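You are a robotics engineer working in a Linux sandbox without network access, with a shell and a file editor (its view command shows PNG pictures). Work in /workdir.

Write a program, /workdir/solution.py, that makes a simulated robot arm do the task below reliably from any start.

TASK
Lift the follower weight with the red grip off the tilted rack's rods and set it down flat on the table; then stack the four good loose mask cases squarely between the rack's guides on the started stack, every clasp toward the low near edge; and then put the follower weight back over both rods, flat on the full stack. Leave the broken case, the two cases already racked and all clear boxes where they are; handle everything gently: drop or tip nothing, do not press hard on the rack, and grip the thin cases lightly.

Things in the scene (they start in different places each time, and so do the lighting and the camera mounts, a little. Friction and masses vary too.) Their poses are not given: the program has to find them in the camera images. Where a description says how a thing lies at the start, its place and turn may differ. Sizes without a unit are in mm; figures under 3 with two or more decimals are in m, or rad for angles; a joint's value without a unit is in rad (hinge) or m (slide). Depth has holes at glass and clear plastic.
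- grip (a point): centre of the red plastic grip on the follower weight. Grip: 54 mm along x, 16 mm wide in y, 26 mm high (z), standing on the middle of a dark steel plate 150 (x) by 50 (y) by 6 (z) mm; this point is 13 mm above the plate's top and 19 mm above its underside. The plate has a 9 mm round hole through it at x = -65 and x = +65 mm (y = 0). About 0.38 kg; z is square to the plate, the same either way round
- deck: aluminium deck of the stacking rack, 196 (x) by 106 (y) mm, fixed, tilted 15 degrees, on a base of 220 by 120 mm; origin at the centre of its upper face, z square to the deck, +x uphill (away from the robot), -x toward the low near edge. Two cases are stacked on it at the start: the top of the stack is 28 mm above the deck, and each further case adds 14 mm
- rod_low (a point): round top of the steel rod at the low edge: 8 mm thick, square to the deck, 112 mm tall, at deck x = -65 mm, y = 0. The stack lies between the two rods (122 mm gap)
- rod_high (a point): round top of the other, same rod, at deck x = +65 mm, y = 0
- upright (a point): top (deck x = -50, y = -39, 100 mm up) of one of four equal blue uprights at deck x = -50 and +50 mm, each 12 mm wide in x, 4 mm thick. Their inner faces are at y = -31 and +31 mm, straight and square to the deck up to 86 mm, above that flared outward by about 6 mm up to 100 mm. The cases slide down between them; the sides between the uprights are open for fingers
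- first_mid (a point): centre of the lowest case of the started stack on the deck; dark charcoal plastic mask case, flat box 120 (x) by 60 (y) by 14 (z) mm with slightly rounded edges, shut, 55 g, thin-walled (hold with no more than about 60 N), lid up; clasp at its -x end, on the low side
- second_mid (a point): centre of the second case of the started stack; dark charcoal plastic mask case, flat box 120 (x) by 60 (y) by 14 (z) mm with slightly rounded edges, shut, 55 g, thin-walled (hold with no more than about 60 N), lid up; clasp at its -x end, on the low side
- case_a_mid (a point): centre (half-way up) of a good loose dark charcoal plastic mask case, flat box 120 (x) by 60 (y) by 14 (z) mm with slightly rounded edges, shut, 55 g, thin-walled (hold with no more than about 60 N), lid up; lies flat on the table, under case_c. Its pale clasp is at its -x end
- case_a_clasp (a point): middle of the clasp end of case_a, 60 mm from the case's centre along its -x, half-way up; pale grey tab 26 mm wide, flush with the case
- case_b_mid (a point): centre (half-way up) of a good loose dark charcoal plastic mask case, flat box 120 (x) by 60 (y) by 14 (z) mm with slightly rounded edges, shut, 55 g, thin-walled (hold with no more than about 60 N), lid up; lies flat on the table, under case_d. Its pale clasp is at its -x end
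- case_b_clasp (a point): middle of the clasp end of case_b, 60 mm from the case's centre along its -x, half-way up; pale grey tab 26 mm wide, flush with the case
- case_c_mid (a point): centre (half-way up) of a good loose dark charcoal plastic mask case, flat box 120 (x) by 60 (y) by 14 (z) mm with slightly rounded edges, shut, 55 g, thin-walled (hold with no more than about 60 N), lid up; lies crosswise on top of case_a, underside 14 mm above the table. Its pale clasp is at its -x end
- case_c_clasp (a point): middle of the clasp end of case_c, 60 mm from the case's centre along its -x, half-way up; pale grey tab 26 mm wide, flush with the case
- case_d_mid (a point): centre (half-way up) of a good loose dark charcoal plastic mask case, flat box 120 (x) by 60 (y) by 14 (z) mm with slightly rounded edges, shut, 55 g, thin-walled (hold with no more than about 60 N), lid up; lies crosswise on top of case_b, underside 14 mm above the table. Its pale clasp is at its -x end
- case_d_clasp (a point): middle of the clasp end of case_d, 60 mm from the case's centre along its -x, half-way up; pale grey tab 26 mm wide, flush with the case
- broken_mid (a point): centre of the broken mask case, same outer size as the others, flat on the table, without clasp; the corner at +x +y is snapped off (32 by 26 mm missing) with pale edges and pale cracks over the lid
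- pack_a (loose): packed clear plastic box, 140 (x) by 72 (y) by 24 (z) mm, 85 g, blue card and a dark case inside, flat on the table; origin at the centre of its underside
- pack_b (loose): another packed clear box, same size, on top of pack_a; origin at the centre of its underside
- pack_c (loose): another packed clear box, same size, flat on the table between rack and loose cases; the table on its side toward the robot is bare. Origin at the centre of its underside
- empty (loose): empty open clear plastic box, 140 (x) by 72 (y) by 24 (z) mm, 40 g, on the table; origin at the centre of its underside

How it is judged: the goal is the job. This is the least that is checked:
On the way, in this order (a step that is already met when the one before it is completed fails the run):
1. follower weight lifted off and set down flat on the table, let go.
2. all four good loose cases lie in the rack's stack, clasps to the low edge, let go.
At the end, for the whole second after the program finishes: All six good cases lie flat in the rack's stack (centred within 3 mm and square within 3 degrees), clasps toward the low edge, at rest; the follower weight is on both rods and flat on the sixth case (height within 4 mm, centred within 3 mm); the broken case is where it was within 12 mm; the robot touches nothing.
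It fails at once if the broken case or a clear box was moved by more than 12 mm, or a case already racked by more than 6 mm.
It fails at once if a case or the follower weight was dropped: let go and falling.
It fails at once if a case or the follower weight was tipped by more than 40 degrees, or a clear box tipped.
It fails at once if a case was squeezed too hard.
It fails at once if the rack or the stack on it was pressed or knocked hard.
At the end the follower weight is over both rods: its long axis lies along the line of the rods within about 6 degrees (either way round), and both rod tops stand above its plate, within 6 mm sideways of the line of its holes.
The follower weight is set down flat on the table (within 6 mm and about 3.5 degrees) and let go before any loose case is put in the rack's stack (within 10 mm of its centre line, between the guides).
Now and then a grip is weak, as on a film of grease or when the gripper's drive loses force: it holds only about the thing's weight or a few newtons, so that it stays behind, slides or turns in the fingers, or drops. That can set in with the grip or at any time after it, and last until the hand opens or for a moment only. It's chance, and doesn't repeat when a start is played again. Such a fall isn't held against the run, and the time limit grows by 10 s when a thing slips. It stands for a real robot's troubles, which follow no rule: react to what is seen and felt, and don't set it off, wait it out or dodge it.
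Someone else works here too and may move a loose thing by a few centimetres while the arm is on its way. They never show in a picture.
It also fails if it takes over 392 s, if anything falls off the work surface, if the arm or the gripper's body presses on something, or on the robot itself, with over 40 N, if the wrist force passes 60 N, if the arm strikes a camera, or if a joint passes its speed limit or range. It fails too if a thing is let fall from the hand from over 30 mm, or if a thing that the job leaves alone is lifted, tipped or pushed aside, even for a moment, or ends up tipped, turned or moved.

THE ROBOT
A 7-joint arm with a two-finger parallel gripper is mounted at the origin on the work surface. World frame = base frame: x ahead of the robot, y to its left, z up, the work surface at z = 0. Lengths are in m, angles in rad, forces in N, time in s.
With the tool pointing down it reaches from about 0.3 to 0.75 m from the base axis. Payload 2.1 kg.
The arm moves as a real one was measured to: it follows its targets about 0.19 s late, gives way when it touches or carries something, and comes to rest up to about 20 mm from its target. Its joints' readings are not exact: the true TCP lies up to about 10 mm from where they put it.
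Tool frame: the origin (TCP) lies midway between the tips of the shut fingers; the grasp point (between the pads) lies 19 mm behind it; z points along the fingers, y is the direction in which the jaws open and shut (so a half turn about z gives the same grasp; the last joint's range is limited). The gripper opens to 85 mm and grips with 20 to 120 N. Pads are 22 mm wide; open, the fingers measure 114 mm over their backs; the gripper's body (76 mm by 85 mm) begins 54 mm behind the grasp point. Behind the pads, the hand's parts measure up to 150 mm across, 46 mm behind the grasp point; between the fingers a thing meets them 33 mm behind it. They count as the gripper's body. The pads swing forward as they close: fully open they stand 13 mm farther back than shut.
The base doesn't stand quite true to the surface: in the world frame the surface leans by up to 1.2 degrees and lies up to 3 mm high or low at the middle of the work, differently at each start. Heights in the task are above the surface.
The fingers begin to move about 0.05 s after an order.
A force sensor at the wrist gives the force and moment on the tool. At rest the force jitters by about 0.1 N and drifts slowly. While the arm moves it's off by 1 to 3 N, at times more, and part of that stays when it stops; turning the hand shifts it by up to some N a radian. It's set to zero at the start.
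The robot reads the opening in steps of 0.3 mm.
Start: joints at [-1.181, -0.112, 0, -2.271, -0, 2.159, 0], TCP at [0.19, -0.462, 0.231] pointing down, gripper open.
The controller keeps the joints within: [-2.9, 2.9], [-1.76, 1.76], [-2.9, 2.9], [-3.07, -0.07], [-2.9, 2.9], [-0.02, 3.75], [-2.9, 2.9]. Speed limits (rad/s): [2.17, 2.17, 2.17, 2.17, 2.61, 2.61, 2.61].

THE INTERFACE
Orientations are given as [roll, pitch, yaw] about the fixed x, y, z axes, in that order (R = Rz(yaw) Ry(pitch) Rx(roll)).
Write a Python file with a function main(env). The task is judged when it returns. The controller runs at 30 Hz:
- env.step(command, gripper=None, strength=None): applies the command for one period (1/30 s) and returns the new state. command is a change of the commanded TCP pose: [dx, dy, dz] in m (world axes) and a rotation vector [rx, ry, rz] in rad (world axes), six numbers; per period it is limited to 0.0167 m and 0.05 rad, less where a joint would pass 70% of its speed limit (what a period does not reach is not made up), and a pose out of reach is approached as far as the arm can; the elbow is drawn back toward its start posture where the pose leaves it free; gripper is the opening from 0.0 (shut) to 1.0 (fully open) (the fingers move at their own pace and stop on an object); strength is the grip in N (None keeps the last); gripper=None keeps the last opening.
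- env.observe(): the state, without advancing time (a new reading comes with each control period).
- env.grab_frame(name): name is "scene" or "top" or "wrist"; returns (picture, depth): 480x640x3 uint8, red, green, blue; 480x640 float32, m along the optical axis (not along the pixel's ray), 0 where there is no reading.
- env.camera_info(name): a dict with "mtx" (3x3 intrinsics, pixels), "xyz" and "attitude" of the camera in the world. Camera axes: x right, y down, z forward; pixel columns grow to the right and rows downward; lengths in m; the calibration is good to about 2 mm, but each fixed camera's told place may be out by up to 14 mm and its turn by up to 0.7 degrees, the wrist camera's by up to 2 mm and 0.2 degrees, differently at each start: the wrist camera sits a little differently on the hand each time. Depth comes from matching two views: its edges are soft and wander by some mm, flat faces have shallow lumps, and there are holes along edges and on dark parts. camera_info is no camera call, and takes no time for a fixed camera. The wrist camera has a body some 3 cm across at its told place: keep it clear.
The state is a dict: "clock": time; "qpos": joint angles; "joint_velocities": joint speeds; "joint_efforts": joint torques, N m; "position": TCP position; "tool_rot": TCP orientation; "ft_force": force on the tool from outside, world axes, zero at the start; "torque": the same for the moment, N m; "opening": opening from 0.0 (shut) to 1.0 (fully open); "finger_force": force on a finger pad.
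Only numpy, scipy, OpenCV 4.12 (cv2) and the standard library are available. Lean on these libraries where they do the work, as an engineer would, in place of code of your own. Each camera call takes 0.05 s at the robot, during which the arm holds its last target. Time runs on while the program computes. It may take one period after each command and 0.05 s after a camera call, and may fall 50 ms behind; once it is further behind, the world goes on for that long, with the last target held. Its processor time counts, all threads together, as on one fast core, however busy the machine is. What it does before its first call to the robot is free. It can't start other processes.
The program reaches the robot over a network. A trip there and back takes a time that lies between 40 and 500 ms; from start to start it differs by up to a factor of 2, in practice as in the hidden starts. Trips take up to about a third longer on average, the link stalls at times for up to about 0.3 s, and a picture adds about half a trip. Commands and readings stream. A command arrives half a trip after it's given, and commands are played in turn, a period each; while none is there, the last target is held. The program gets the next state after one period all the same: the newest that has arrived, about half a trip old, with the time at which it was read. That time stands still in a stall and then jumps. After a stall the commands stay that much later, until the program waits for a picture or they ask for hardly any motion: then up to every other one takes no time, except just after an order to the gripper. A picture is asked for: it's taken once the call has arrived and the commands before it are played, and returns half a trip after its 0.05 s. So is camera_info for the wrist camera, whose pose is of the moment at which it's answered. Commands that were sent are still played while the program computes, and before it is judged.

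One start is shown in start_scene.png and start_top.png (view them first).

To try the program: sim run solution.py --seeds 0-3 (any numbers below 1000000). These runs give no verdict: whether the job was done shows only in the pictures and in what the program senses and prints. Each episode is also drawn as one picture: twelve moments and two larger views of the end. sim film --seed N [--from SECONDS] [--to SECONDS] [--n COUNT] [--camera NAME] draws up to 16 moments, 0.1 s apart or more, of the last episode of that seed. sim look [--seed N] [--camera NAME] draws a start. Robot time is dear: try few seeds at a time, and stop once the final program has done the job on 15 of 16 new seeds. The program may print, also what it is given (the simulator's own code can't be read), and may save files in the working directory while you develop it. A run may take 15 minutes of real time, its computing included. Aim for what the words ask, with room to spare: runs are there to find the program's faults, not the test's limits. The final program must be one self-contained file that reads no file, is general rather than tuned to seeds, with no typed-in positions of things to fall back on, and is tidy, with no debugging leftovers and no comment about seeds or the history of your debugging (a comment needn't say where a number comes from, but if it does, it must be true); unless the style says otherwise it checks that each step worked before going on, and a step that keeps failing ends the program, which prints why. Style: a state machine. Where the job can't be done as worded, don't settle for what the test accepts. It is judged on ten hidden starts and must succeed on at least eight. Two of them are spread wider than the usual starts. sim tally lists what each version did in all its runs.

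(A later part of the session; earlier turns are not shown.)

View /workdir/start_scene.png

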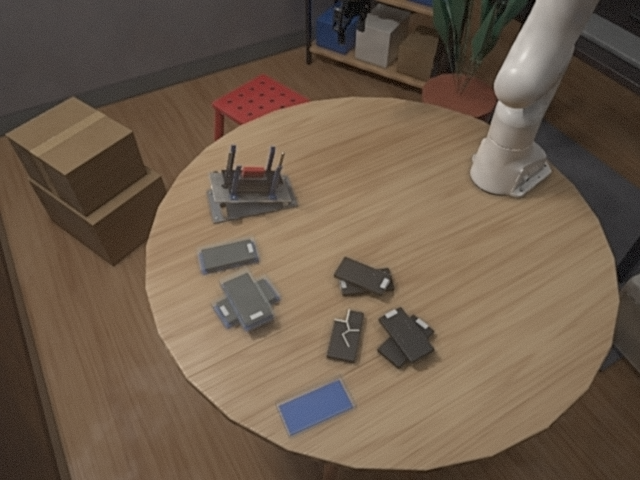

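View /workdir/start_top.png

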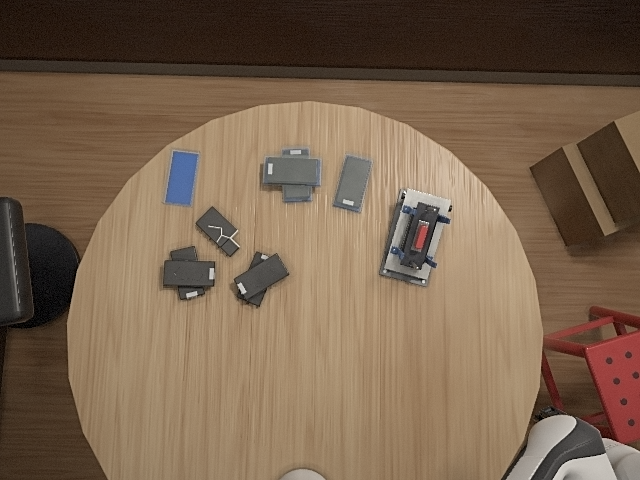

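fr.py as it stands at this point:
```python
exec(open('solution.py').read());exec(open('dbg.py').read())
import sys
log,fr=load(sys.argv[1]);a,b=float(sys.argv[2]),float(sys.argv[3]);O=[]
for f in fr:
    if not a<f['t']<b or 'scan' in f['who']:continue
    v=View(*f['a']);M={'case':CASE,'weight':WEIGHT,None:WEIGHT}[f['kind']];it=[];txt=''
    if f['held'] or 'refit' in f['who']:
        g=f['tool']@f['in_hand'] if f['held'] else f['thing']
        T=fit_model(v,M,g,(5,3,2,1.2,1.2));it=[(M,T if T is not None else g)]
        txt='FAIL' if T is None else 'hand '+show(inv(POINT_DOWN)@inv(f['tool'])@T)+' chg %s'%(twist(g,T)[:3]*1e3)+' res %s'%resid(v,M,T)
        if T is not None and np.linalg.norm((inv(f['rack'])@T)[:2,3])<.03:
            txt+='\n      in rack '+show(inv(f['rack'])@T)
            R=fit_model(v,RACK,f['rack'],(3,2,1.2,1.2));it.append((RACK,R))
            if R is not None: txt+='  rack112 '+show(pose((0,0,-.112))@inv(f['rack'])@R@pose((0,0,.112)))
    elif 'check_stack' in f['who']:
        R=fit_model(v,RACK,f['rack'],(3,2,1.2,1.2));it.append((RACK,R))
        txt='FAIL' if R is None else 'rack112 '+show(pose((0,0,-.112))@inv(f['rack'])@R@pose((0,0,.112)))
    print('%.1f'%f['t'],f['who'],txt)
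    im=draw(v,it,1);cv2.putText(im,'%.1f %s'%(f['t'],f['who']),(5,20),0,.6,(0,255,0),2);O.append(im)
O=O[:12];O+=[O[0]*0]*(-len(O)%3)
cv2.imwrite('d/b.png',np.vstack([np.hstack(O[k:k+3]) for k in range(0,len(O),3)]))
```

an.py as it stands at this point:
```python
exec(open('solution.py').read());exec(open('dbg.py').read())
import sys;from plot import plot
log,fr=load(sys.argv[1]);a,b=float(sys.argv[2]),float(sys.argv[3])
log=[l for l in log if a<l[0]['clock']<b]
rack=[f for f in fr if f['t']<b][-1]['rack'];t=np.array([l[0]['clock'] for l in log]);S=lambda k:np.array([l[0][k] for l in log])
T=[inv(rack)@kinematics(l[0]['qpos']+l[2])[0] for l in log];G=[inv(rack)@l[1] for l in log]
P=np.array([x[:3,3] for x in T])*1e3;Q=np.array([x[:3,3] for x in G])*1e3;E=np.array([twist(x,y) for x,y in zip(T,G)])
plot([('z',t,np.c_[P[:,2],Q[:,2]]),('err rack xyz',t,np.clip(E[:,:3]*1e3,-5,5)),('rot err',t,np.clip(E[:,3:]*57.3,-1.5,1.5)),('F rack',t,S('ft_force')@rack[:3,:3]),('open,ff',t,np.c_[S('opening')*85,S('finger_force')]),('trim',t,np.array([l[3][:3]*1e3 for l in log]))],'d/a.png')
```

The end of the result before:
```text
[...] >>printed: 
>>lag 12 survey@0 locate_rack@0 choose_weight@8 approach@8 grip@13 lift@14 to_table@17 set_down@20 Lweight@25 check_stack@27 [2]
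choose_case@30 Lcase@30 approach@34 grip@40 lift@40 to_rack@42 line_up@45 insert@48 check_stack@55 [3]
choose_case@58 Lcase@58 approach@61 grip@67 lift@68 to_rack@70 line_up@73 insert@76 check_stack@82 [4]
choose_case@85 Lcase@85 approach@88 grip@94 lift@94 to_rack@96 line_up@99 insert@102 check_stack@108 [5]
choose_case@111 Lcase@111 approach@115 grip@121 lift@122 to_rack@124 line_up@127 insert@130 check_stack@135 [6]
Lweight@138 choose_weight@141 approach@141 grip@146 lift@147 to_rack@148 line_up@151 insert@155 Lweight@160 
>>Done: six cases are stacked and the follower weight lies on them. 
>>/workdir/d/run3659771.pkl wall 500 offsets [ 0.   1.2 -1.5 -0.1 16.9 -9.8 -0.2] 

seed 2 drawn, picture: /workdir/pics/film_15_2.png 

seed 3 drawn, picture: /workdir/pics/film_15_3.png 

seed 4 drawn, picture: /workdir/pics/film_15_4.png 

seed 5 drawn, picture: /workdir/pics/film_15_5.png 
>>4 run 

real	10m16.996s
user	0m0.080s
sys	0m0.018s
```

```bash
cd /workdir; python3 fr.py d/run3698196.pkl 116 141 2>/dev/null; cp d/b.png d/c.png; python3 fr.py d/run3759495.pkl 158 200 2>/dev/null;python3 an.py d/run3759495.pkl 132 197; python3 - <<'E'
import cv2,numpy as np
cv2.imwrite('d/e.png',np.vstack([np.hstack([cv2.imread('pics/film_15_%d.png'%k)[675:] for k in r]) for r in ((2,3),(4,5))]))
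E
sim tally | tail -3
```

View /workdir/d/a.png

View /workdir/d/b.png

View /workdir/d/e.png

```text
116.2 choose_case<run 
120.5 look_from<look_at_case 
123.8 refit_thing<approach hand p [ 22.38   3.08 -16.04] rpy [0.4  0.03 0.08] chg [-0.91  0.4   0.77] res [-1.6    nan  0.12  0.11 -0.   -0.04 -0.3  -0.04]
126.8 refit_thing<approach hand p [23.25  2.16  7.59] rpy [ 0.42 -0.14  0.11] chg [0.97 2.11 0.41] res [-0.01   nan  0.13  0.12   nan -0.04 -0.33 -0.05]
130.7 lift<run hand p [20.46  0.81  7.17] rpy [0.13 0.05 0.3 ] chg [-0.36  0.85 -1.34] res [ 0.     nan  0.12  0.13 -1.6  -0.21 -0.18 -0.03]
133.5 set_down<run hand p [18.59  0.76  7.19] rpy [0.1  0.05 0.2 ] chg [-1.74 -0.7  -0.01] res [-1.47   nan  0.08  0.13 -0.03 -0.14 -0.25 -0.03]
136.5 lower_onto<set_down hand p [20.38  0.74  7.23] rpy [ 0.09 -0.19  0.31] chg [1.68 0.6  0.1 ] res [-0.01   nan  0.02  0.08 -1.58 -0.26 -0.11  0.02]
139.5 look_from<look_at_case 
158.7 refit_thing<approach hand p [ -0.52  -0.49 -11.9 ] rpy [ 0.07  0.16 -0.07] chg [-0.05  0.11  0.08] res [ 0.01   nan  0.26  0.06 -0.01  0.24  0.14  0.16 -0.05]
161.0 lift<run hand p [ -0.47   0.89 -12.11] rpy [ 0.04  0.06 -0.06] chg [ 0.39  0.94 -1.1 ] res [ 0.01   nan  0.24  0.07 -0.07  0.3   0.05  0.15  0.04]
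164.3 line_up<run hand p [ -0.75   0.91 -18.3 ] rpy [ 0.1  -0.22 -0.01] chg [ 1.22 -0.57 -6.03] res [-0.     nan  0.07  0.03  0.08  0.24  0.05  0.23  0.08]
      in rack p [ -2.24  -0.46 125.91] rpy [-0.02 -0.23  0.04]  rack112 p [ 0.01 -0.29  0.62] rpy [-0.12 -0.29 -0.14]
167.8 set_down<run hand p [ -0.8    0.91 -18.28] rpy [-0.   -0.21 -0.  ] chg [-0.04  0.03  0.04] res [ 0.01   nan  0.1   0.07 -0.01  0.28 -0.34  0.11  0.06]
170.8 lower_onto<set_down hand p [ -0.81   0.82 -18.25] rpy [-0.13 -0.27 -0.15] chg [-0.08 -0.05  0.05] res [ 0.02   nan  0.18  0.08 -0.04  0.33 -0.35  0.14  0.05]
173.7 look_from<look_at_weight 
176.1 refit_thing<approach hand p [  0.24   1.08 -46.61] rpy [0.25 0.02 0.17] chg [0.48 0.45 0.21] res [ 0.07  0.09  0.13  0.06  0.07  0.24  0.15  0.25 -0.09]
179.0 refit_thing<approach hand p [ -0.38   0.45 -12.03] rpy [0.17 0.18 0.06] chg [0.07 0.24 0.02] res [ 0.     nan  0.19  0.07  0.02  0.22  0.14  0.17 -0.04]
181.2 lift<run hand p [ -0.36   0.92 -12.2 ] rpy [0.09 0.12 0.02] chg [ 0.51  0.85 -1.2 ] res [ 0.     nan  0.16  0.09  0.05  0.25 -0.56  0.14  0.04]
184.4 line_up<run hand p [ -0.25   0.94 -12.27] rpy [0.15 0.13 0.02] chg [ 0.12 -0.05 -0.01] res [0.01  nan 0.15 0.06 0.04 0.18 0.03 0.24 0.07]
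      in rack p [ -0.96  -0.5  131.82] rpy [-0.03  0.24 -0.07]  rack112 p [0.11 0.47 0.48] rpy [-0.2  -0.26  0.11]
192.6 lower_onto<insert hand p [ -0.3    3.62 -12.29] rpy [0.29 0.24 1.54] chg [1.25 2.38 0.01] res [ 0.04   nan  0.21  0.52 -0.02  0.13  1.44 -1.49  0.11]
      in rack p [-0.39  3.02 84.36] rpy [ 0.11 -0.02  1.55]  rack112 p [-0.06  0.37  0.6 ] rpy [ 0.03 -0.3   0.02]
195.5 look_from<look_at_weight 
version 4, dev.py: 2 runs, on seeds 0-1; peak wrist force 8 N, highest fall 0 mm, largest shift of a thing to be left alone 0 mm
version 5, dev.py: 4 runs, on seeds 2-5; peak wrist force 7 N, highest fall 0 mm, largest shift of a thing to be left alone 0 mm
The program as it stands hasn't run.
```

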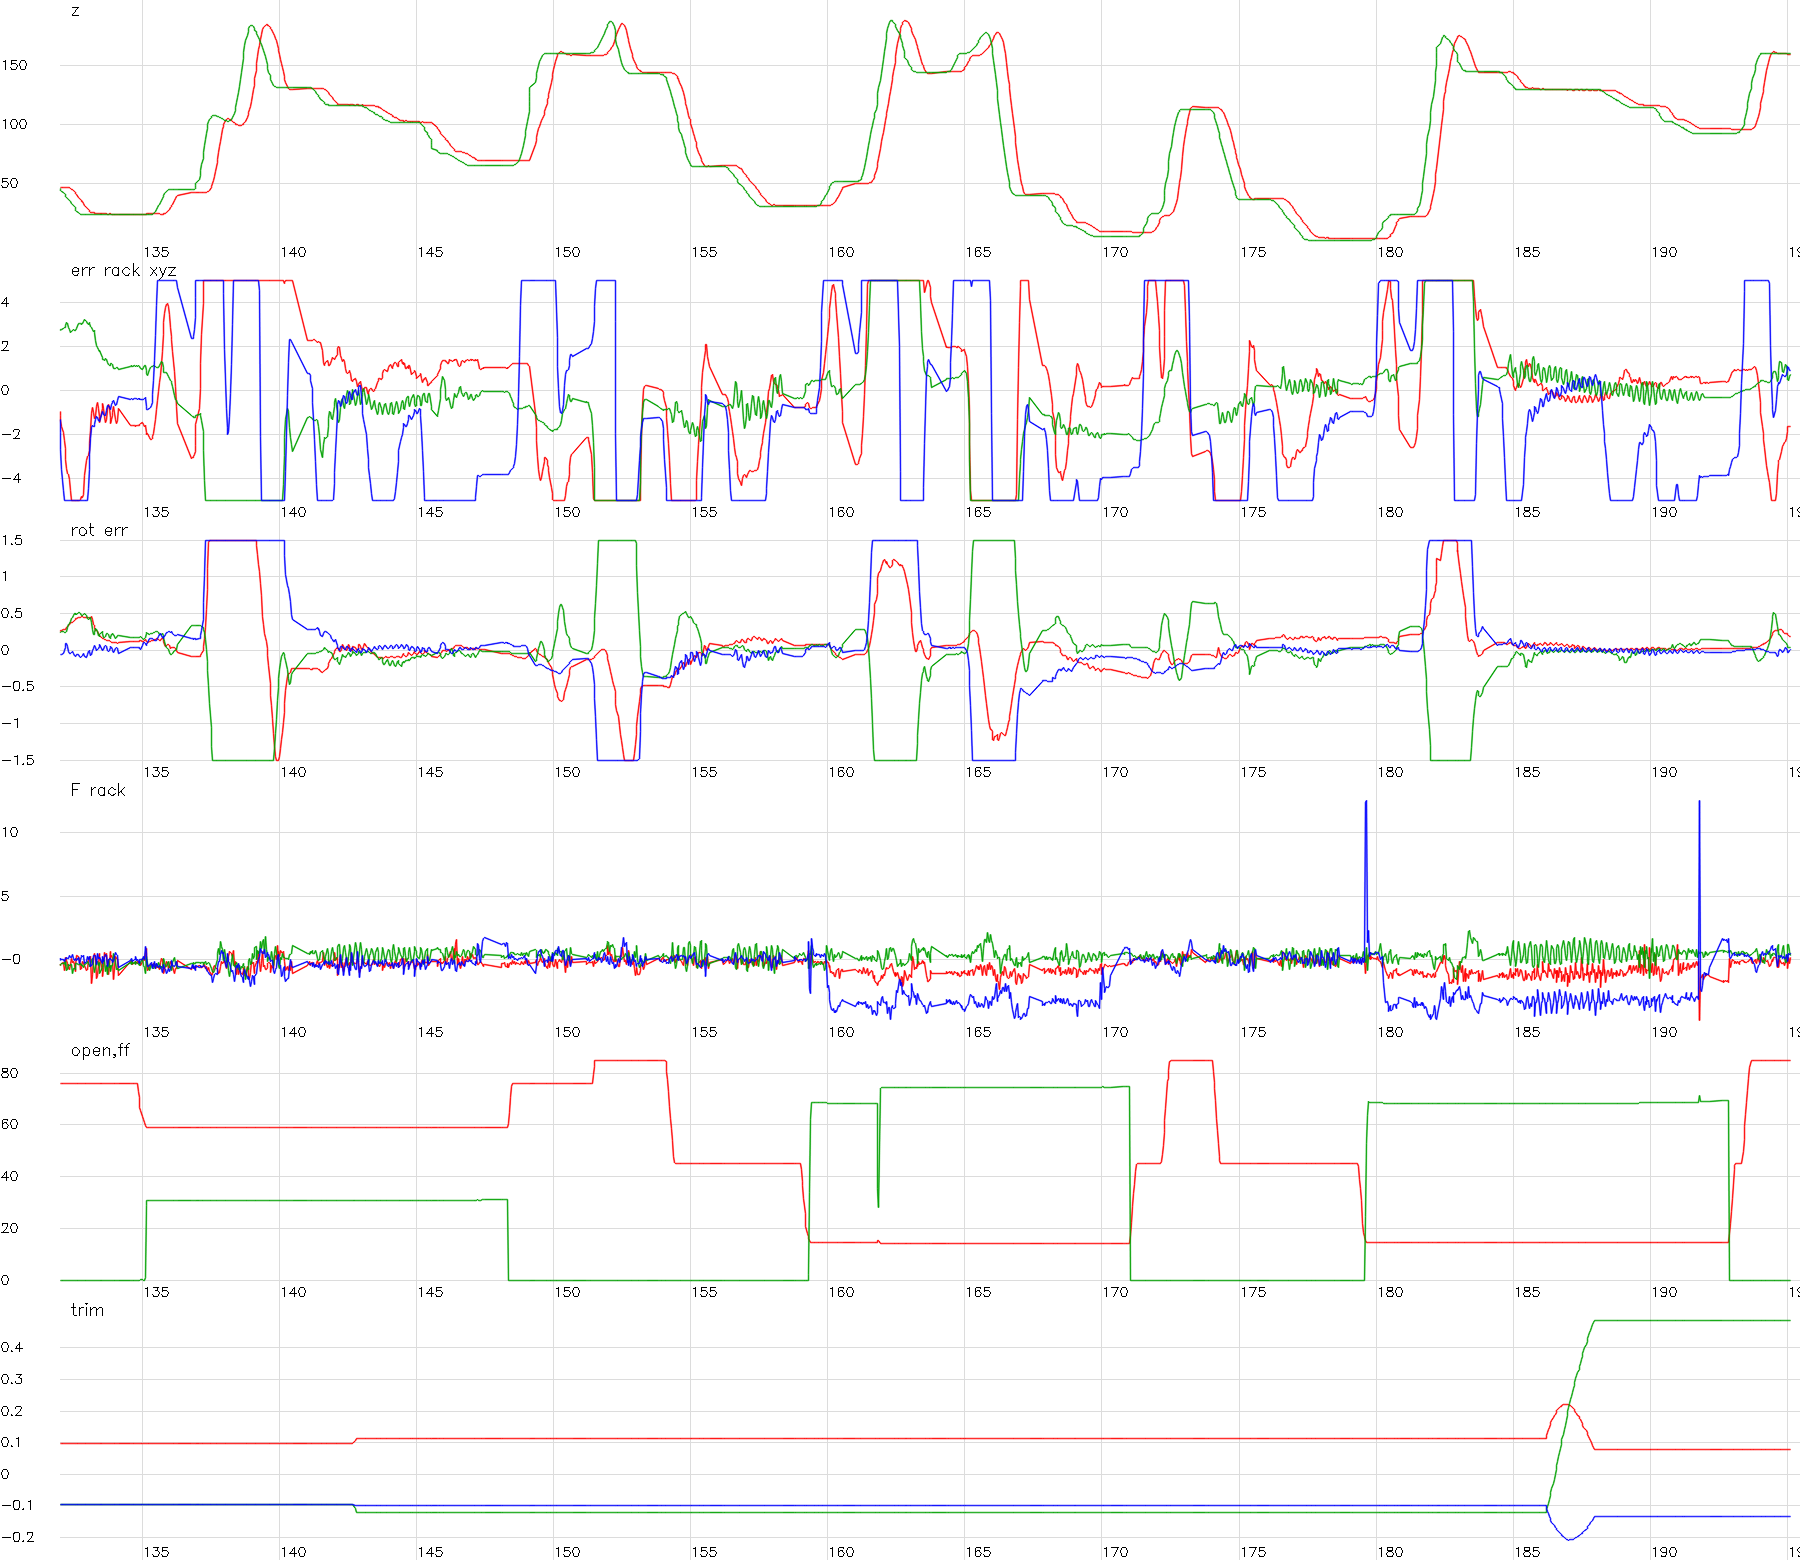

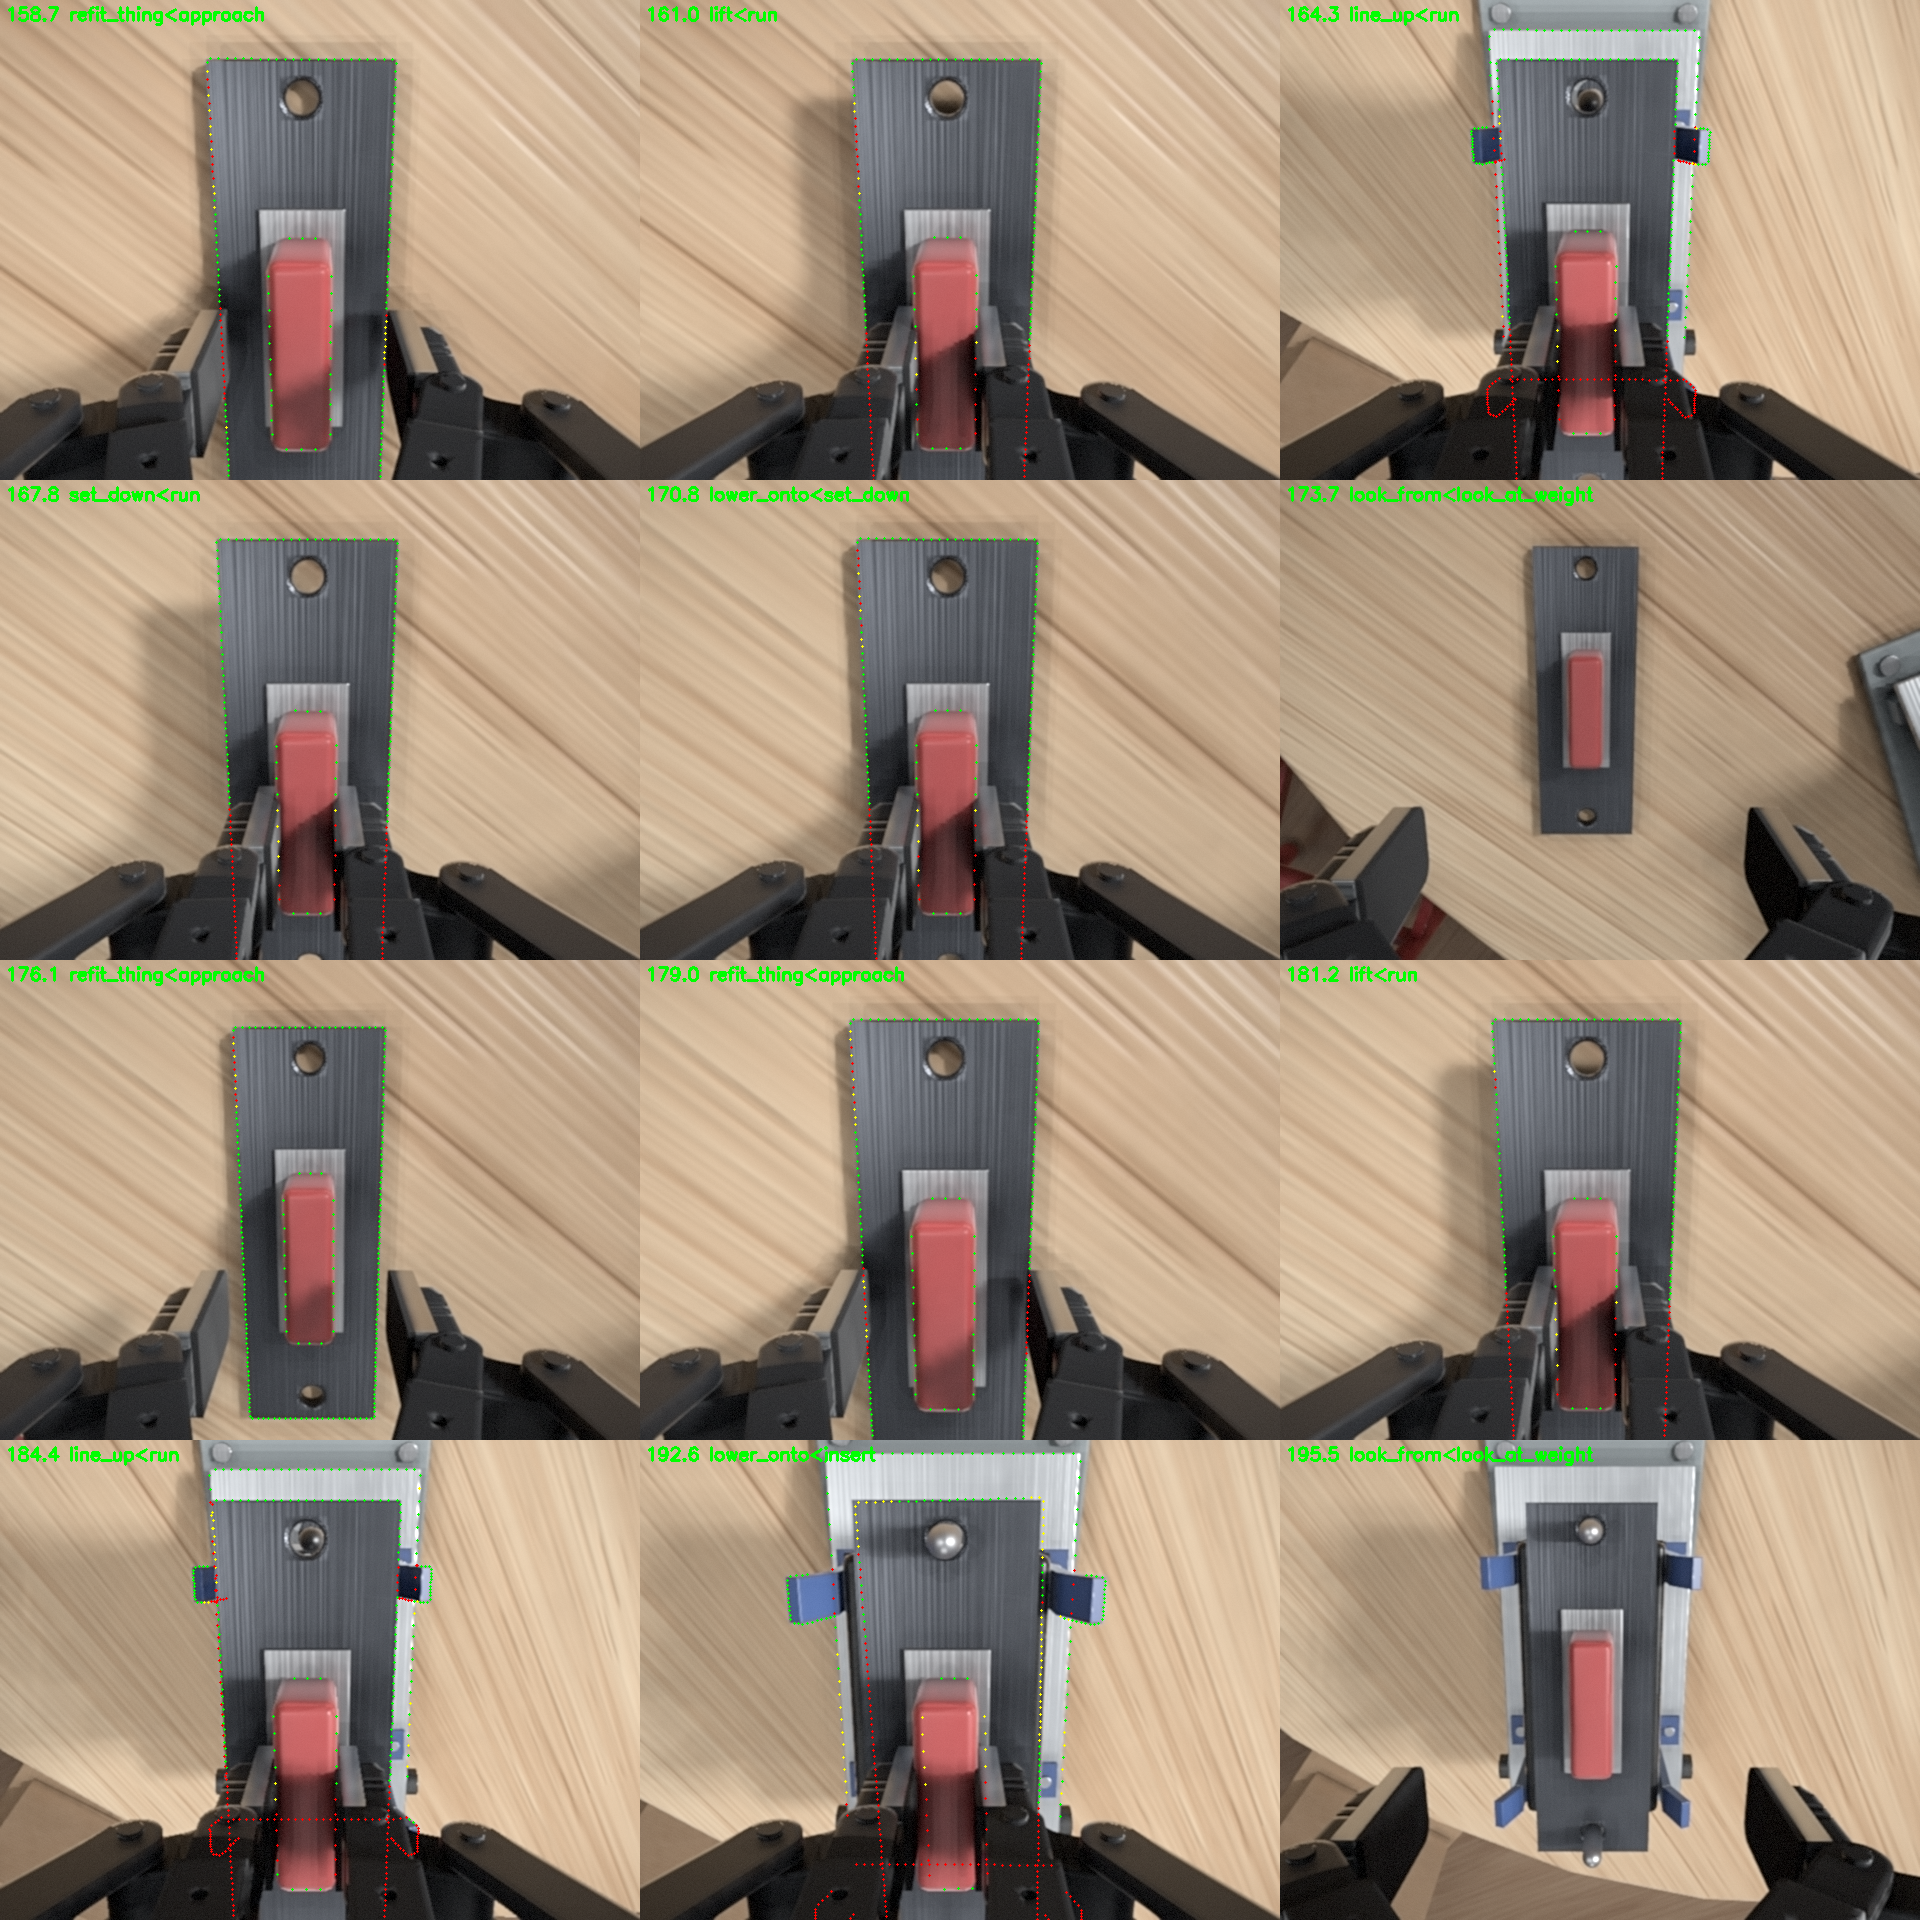

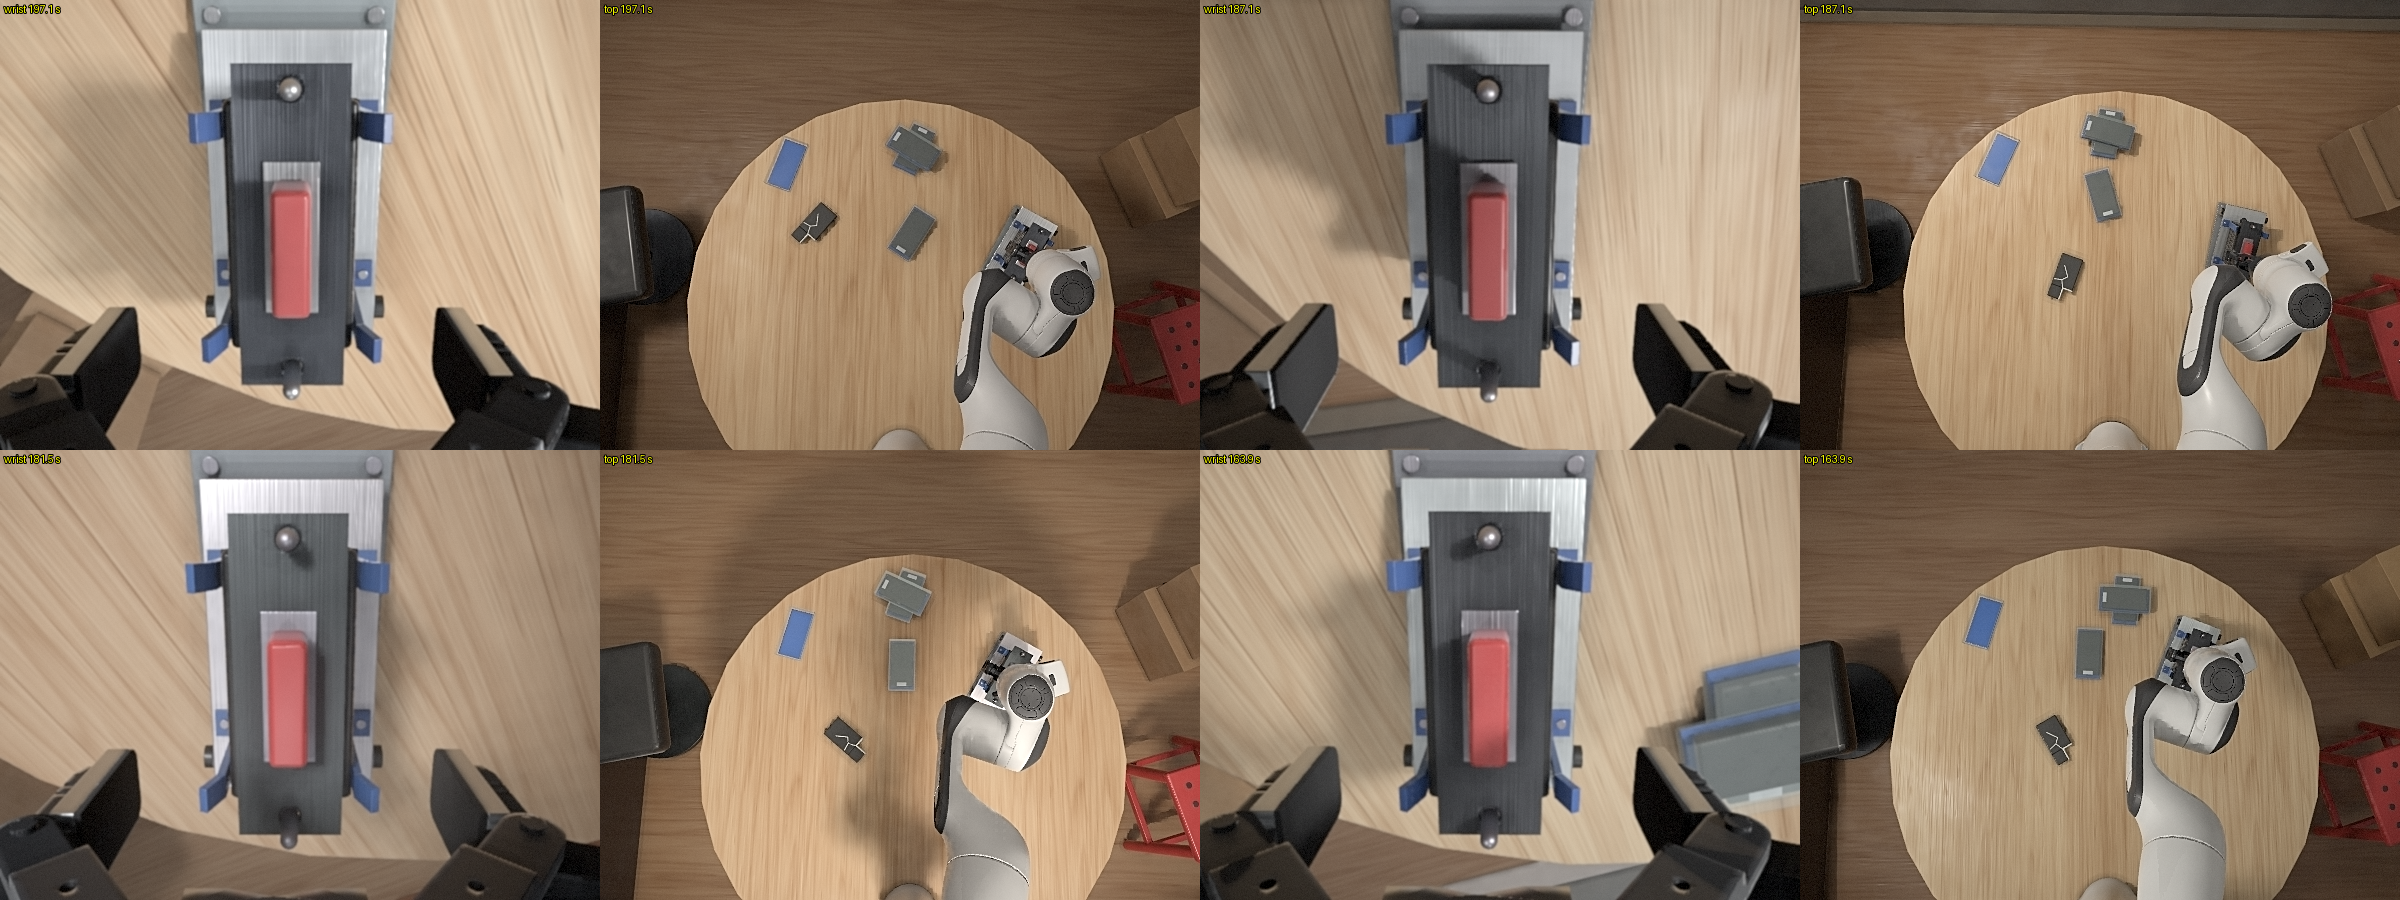

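View /workdir/d/c.png

```bash
cd /workdir; cat > ent.py <<'E'
exec(open('solution.py').read());exec(open('dbg.py').read())
import sys
for n in sys.argv[1:]:
  log,fr=load(n);print(n)
  for k,f in enumerate(fr):
    if f['who'].startswith('line_up') and k+1<len(fr):
        g=fr[k+1];K=MASK_CASE if f['kind']=='case' else FOLLOWER
        if 'insert' not in g['who']:continue
        L=[l for l in log if f['t']<l[0]['clock']<g['t']]
        T=np.array([inv(f['rack'])@kinematics(l[0]['qpos']+l[2])[0]@g['in_hand'] for l in L]);z=T[:,2,3]+K.underside;F=np.array([l[0]['ft_force'] for l in L])@f['rack'][:3,:3]
        m=(z<.113)&(z>.106);m2=(z<.1)&(z>f['stacked']*.014+.003);Fs=gaussian_filter1d(F-F[z>.115].mean(0),2,axis=0)
        print(' ',f['kind'],'entry xy',T[m,:2,3].mean(0)*1e3,'Fmax',np.abs(Fs[m]).max(0),'slide',T[m2,:2,3].mean(0)*1e3,np.abs(Fs[m2]).max(0),'end z %.1f'%(z[-1]*1e3-f['stacked']*14),'hand',(g['in_hand']@K.grasp)[:3,3]*1e3)
E
python3 ent.py d/run*.pkl
```

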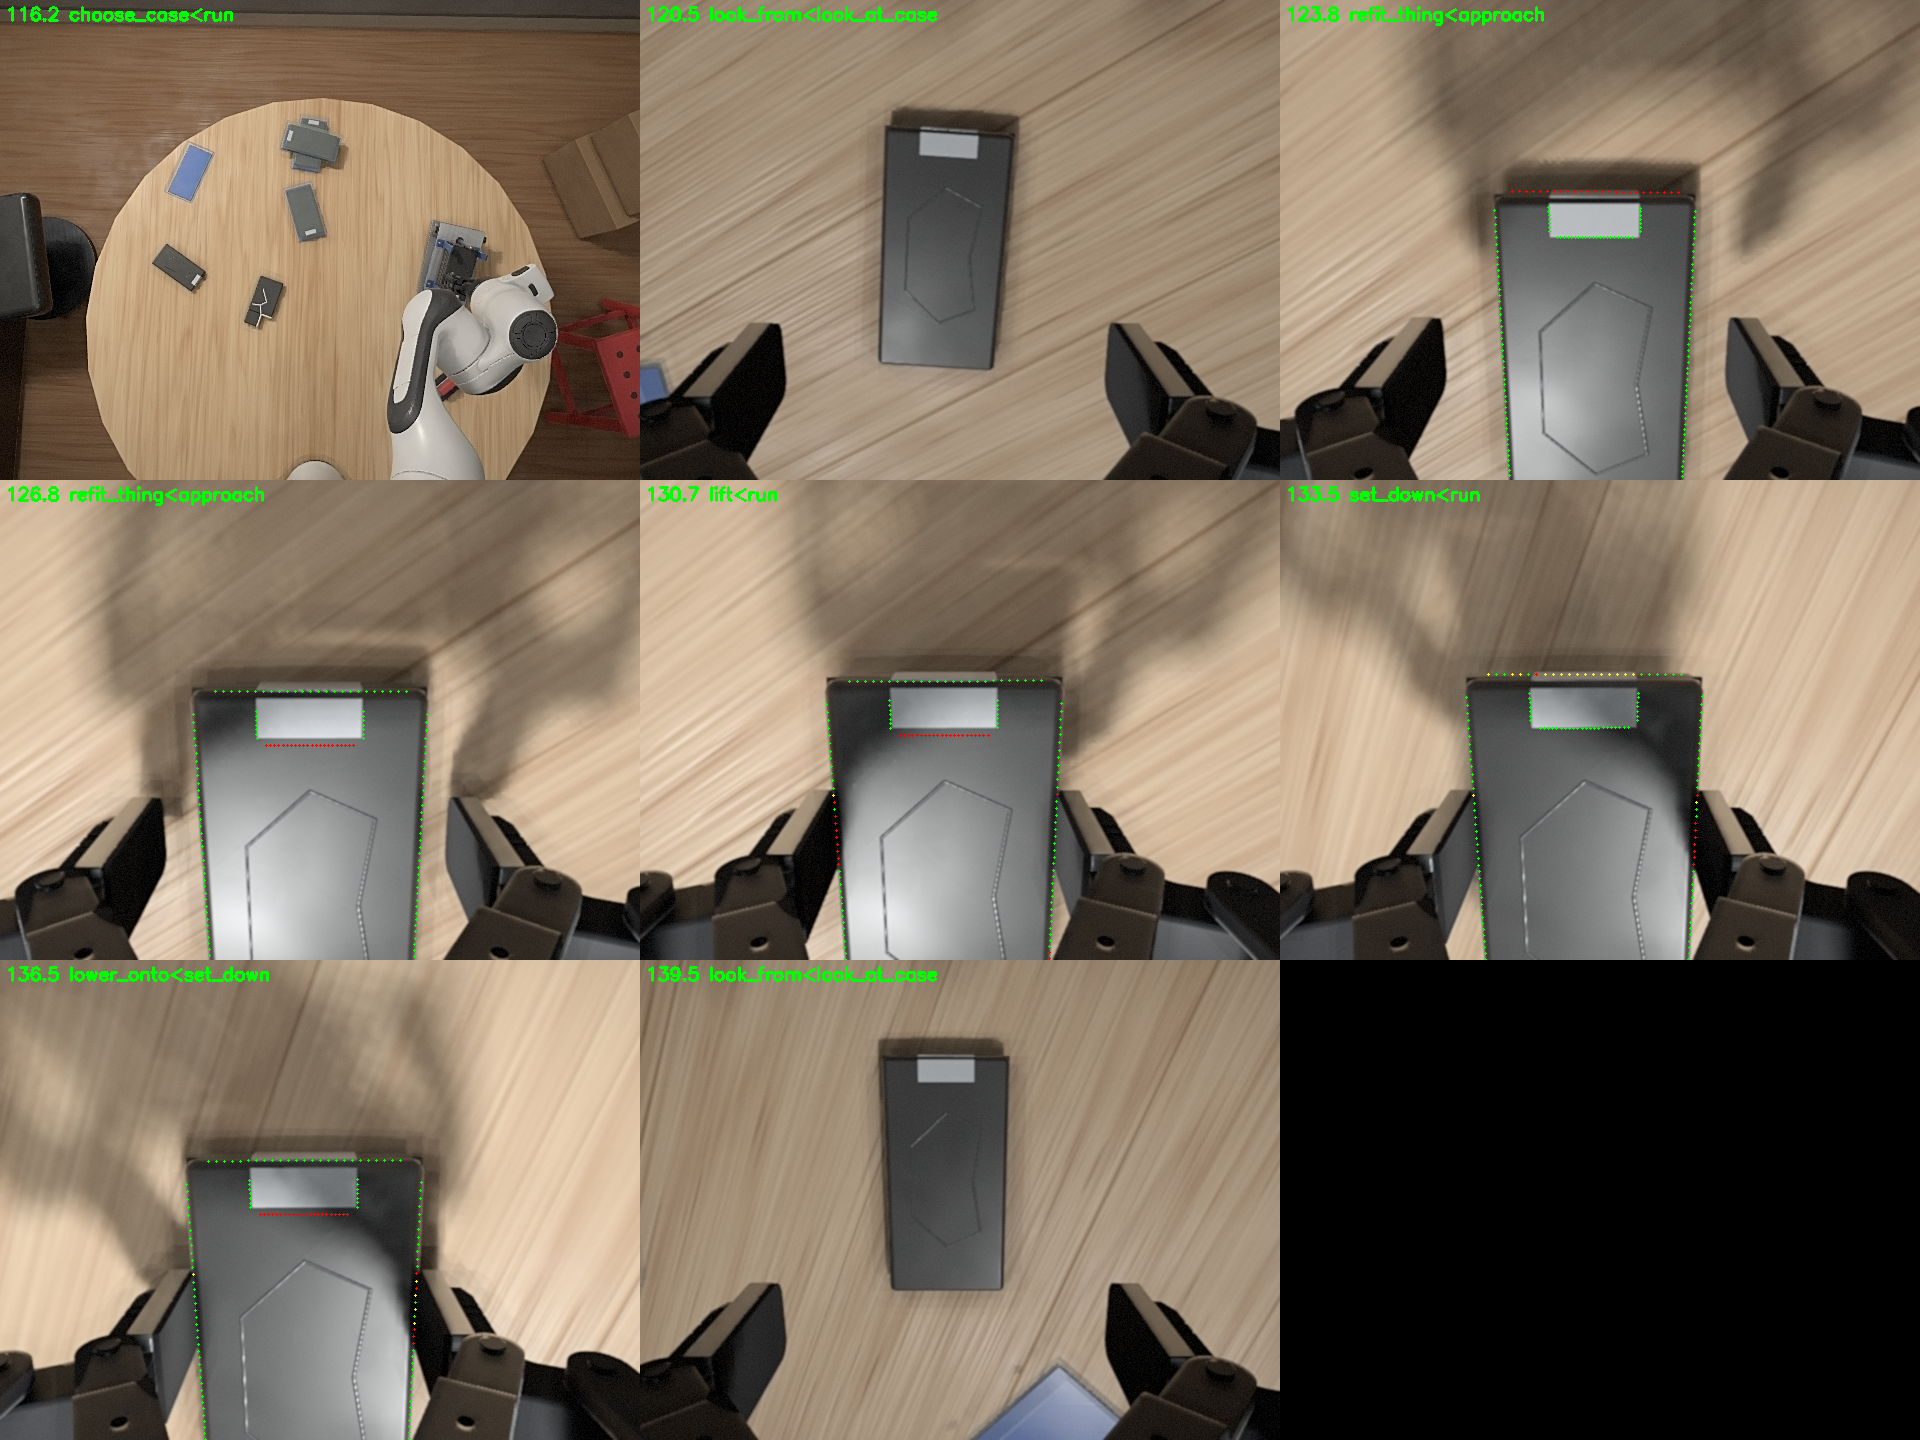

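```text
d/run3659771.pkl
  case entry xy [-1.27  0.46] Fmax [0.3  0.17 0.16] slide [-1.22 -0.31] [0.92 0.53 0.36] end z 0.3 hand [ 2.51 -1.08  1.17]
  case entry xy [-1.24  0.23] Fmax [0.17 0.13 0.07] slide [-1.2  -0.47] [0.76 0.69 0.49] end z 0.5 hand [ 0.41 -1.07  1.26]
  case entry xy [-1.19  0.36] Fmax [0.12 0.13 0.16] slide [-1.2  -0.39] [0.88 0.33 0.26] end z 0.4 hand [-2.51 -1.03  1.17]
  case entry xy [-1.3   0.18] Fmax [0.24 0.25 0.18] slide [-1.21 -0.36] [1.01 0.46 0.37] end z 0.3 hand [-1.09 -1.01  1.05]
  weight entry xy [-0.77 -0.27] Fmax [0.81 0.2  0.21] slide [-0.52 -0.07] [1.03 0.32 0.49] end z 0.4 hand [-0.72 -1.1   0.94]
d/run3698196.pkl
  case entry xy [-0.72  1.11] Fmax [0.1  0.2  0.16] slide [-1.03  1.15] [0.98 0.27 0.35] end z 0.4 hand [ 1.51 -0.65  1.26]
  case entry xy [-0.69  1.23] Fmax [0.16 0.14 0.18] slide [-1.02  1.19] [0.83 0.32 0.38] end z 0.2 hand [ 1.55 -0.67  1.2 ]
  case entry xy [-0.65  1.17] Fmax [0.17 0.35 0.06] slide [-0.99  1.2 ] [0.88 0.22 0.34] end z 0.3 hand [-1.58 -0.75  1.2 ]
  case entry xy [-0.79  1.29] Fmax [0.11 0.13 0.22] slide [-1.01  1.25] [0.87 0.64 0.49] end z 0.4 hand [ 0.34 -0.68  1.26]
  weight entry xy [-0.62  0.26] Fmax [0.26 0.28 0.21] slide [-0.55 -0.  ] [1.01 0.54 0.38] end z 0.5 hand [-0.12 -0.68  0.97]
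d/run3698807.pkl
  case entry xy [-1.15 -0.33] Fmax [0.31 0.2  0.2 ] slide [-0.92 -1.15] [0.79 0.35 0.35] end z 0.3 hand [ 1.27 -0.63  0.95]
  case entry xy [-1.12 -0.09] Fmax [0.18 0.35 0.12] slide [-0.92 -0.88] [1.21 0.29 0.29] end z 0.5 hand [-1.58 -0.59  0.95]
  case entry xy [-1.11  0.05] Fmax [0.23 0.26 0.14] slide [-0.94 -0.42] [0.93 0.34 0.32] end z 0.3 hand [-0.5  -0.65  0.54]
  case entry xy [-1.11  0.57] Fmax [0.21 0.15 0.16] slide [-0.92 -0.39] [1.09 0.39 0.39] end z 0.3 hand [ 0.06 -0.65  0.63]
  weight entry xy [-0.54 -0.67] Fmax [0.5 0.2 0.2] slide [-0.23 -0.7 ] [1.23 0.39 0.57] end z 0.3 hand [-0.03 -0.61  0.82]
d/run3759495.pkl
  case entry xy [-0.99  0.53] Fmax [0.16 0.22 0.22] slide [-1.29 -0.  ] [0.5  0.38 0.24] end z 0.6 hand [ 2.71 -0.89  1.13]
  case entry xy [-1.11  0.46] Fmax [0.32 0.17 0.15] slide [-1.22  0.01] [1.   0.46 0.18] end z 0.3 hand [-1.41 -0.89  0.74]
  case entry xy [-0.59  1.21] Fmax [0.12 0.24 0.17] slide [-1.18  0.48] [0.96 0.38 0.2 ] end z 0.3 hand [-2.13 -0.85  0.88]
  case entry xy [-1.03  0.82] Fmax [0.18 0.16 0.11] slide [-1.24  0.29] [0.91 0.43 0.28] end z 0.4 hand [-1.35 -0.8   0.79]
  weight entry xy [-0.64  0.07] Fmax [0.45 0.18 0.25] slide [-0.54  0.26] [1.03 0.34 0.35] end z 0.4 hand [-0.22 -0.91  1.29]
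```

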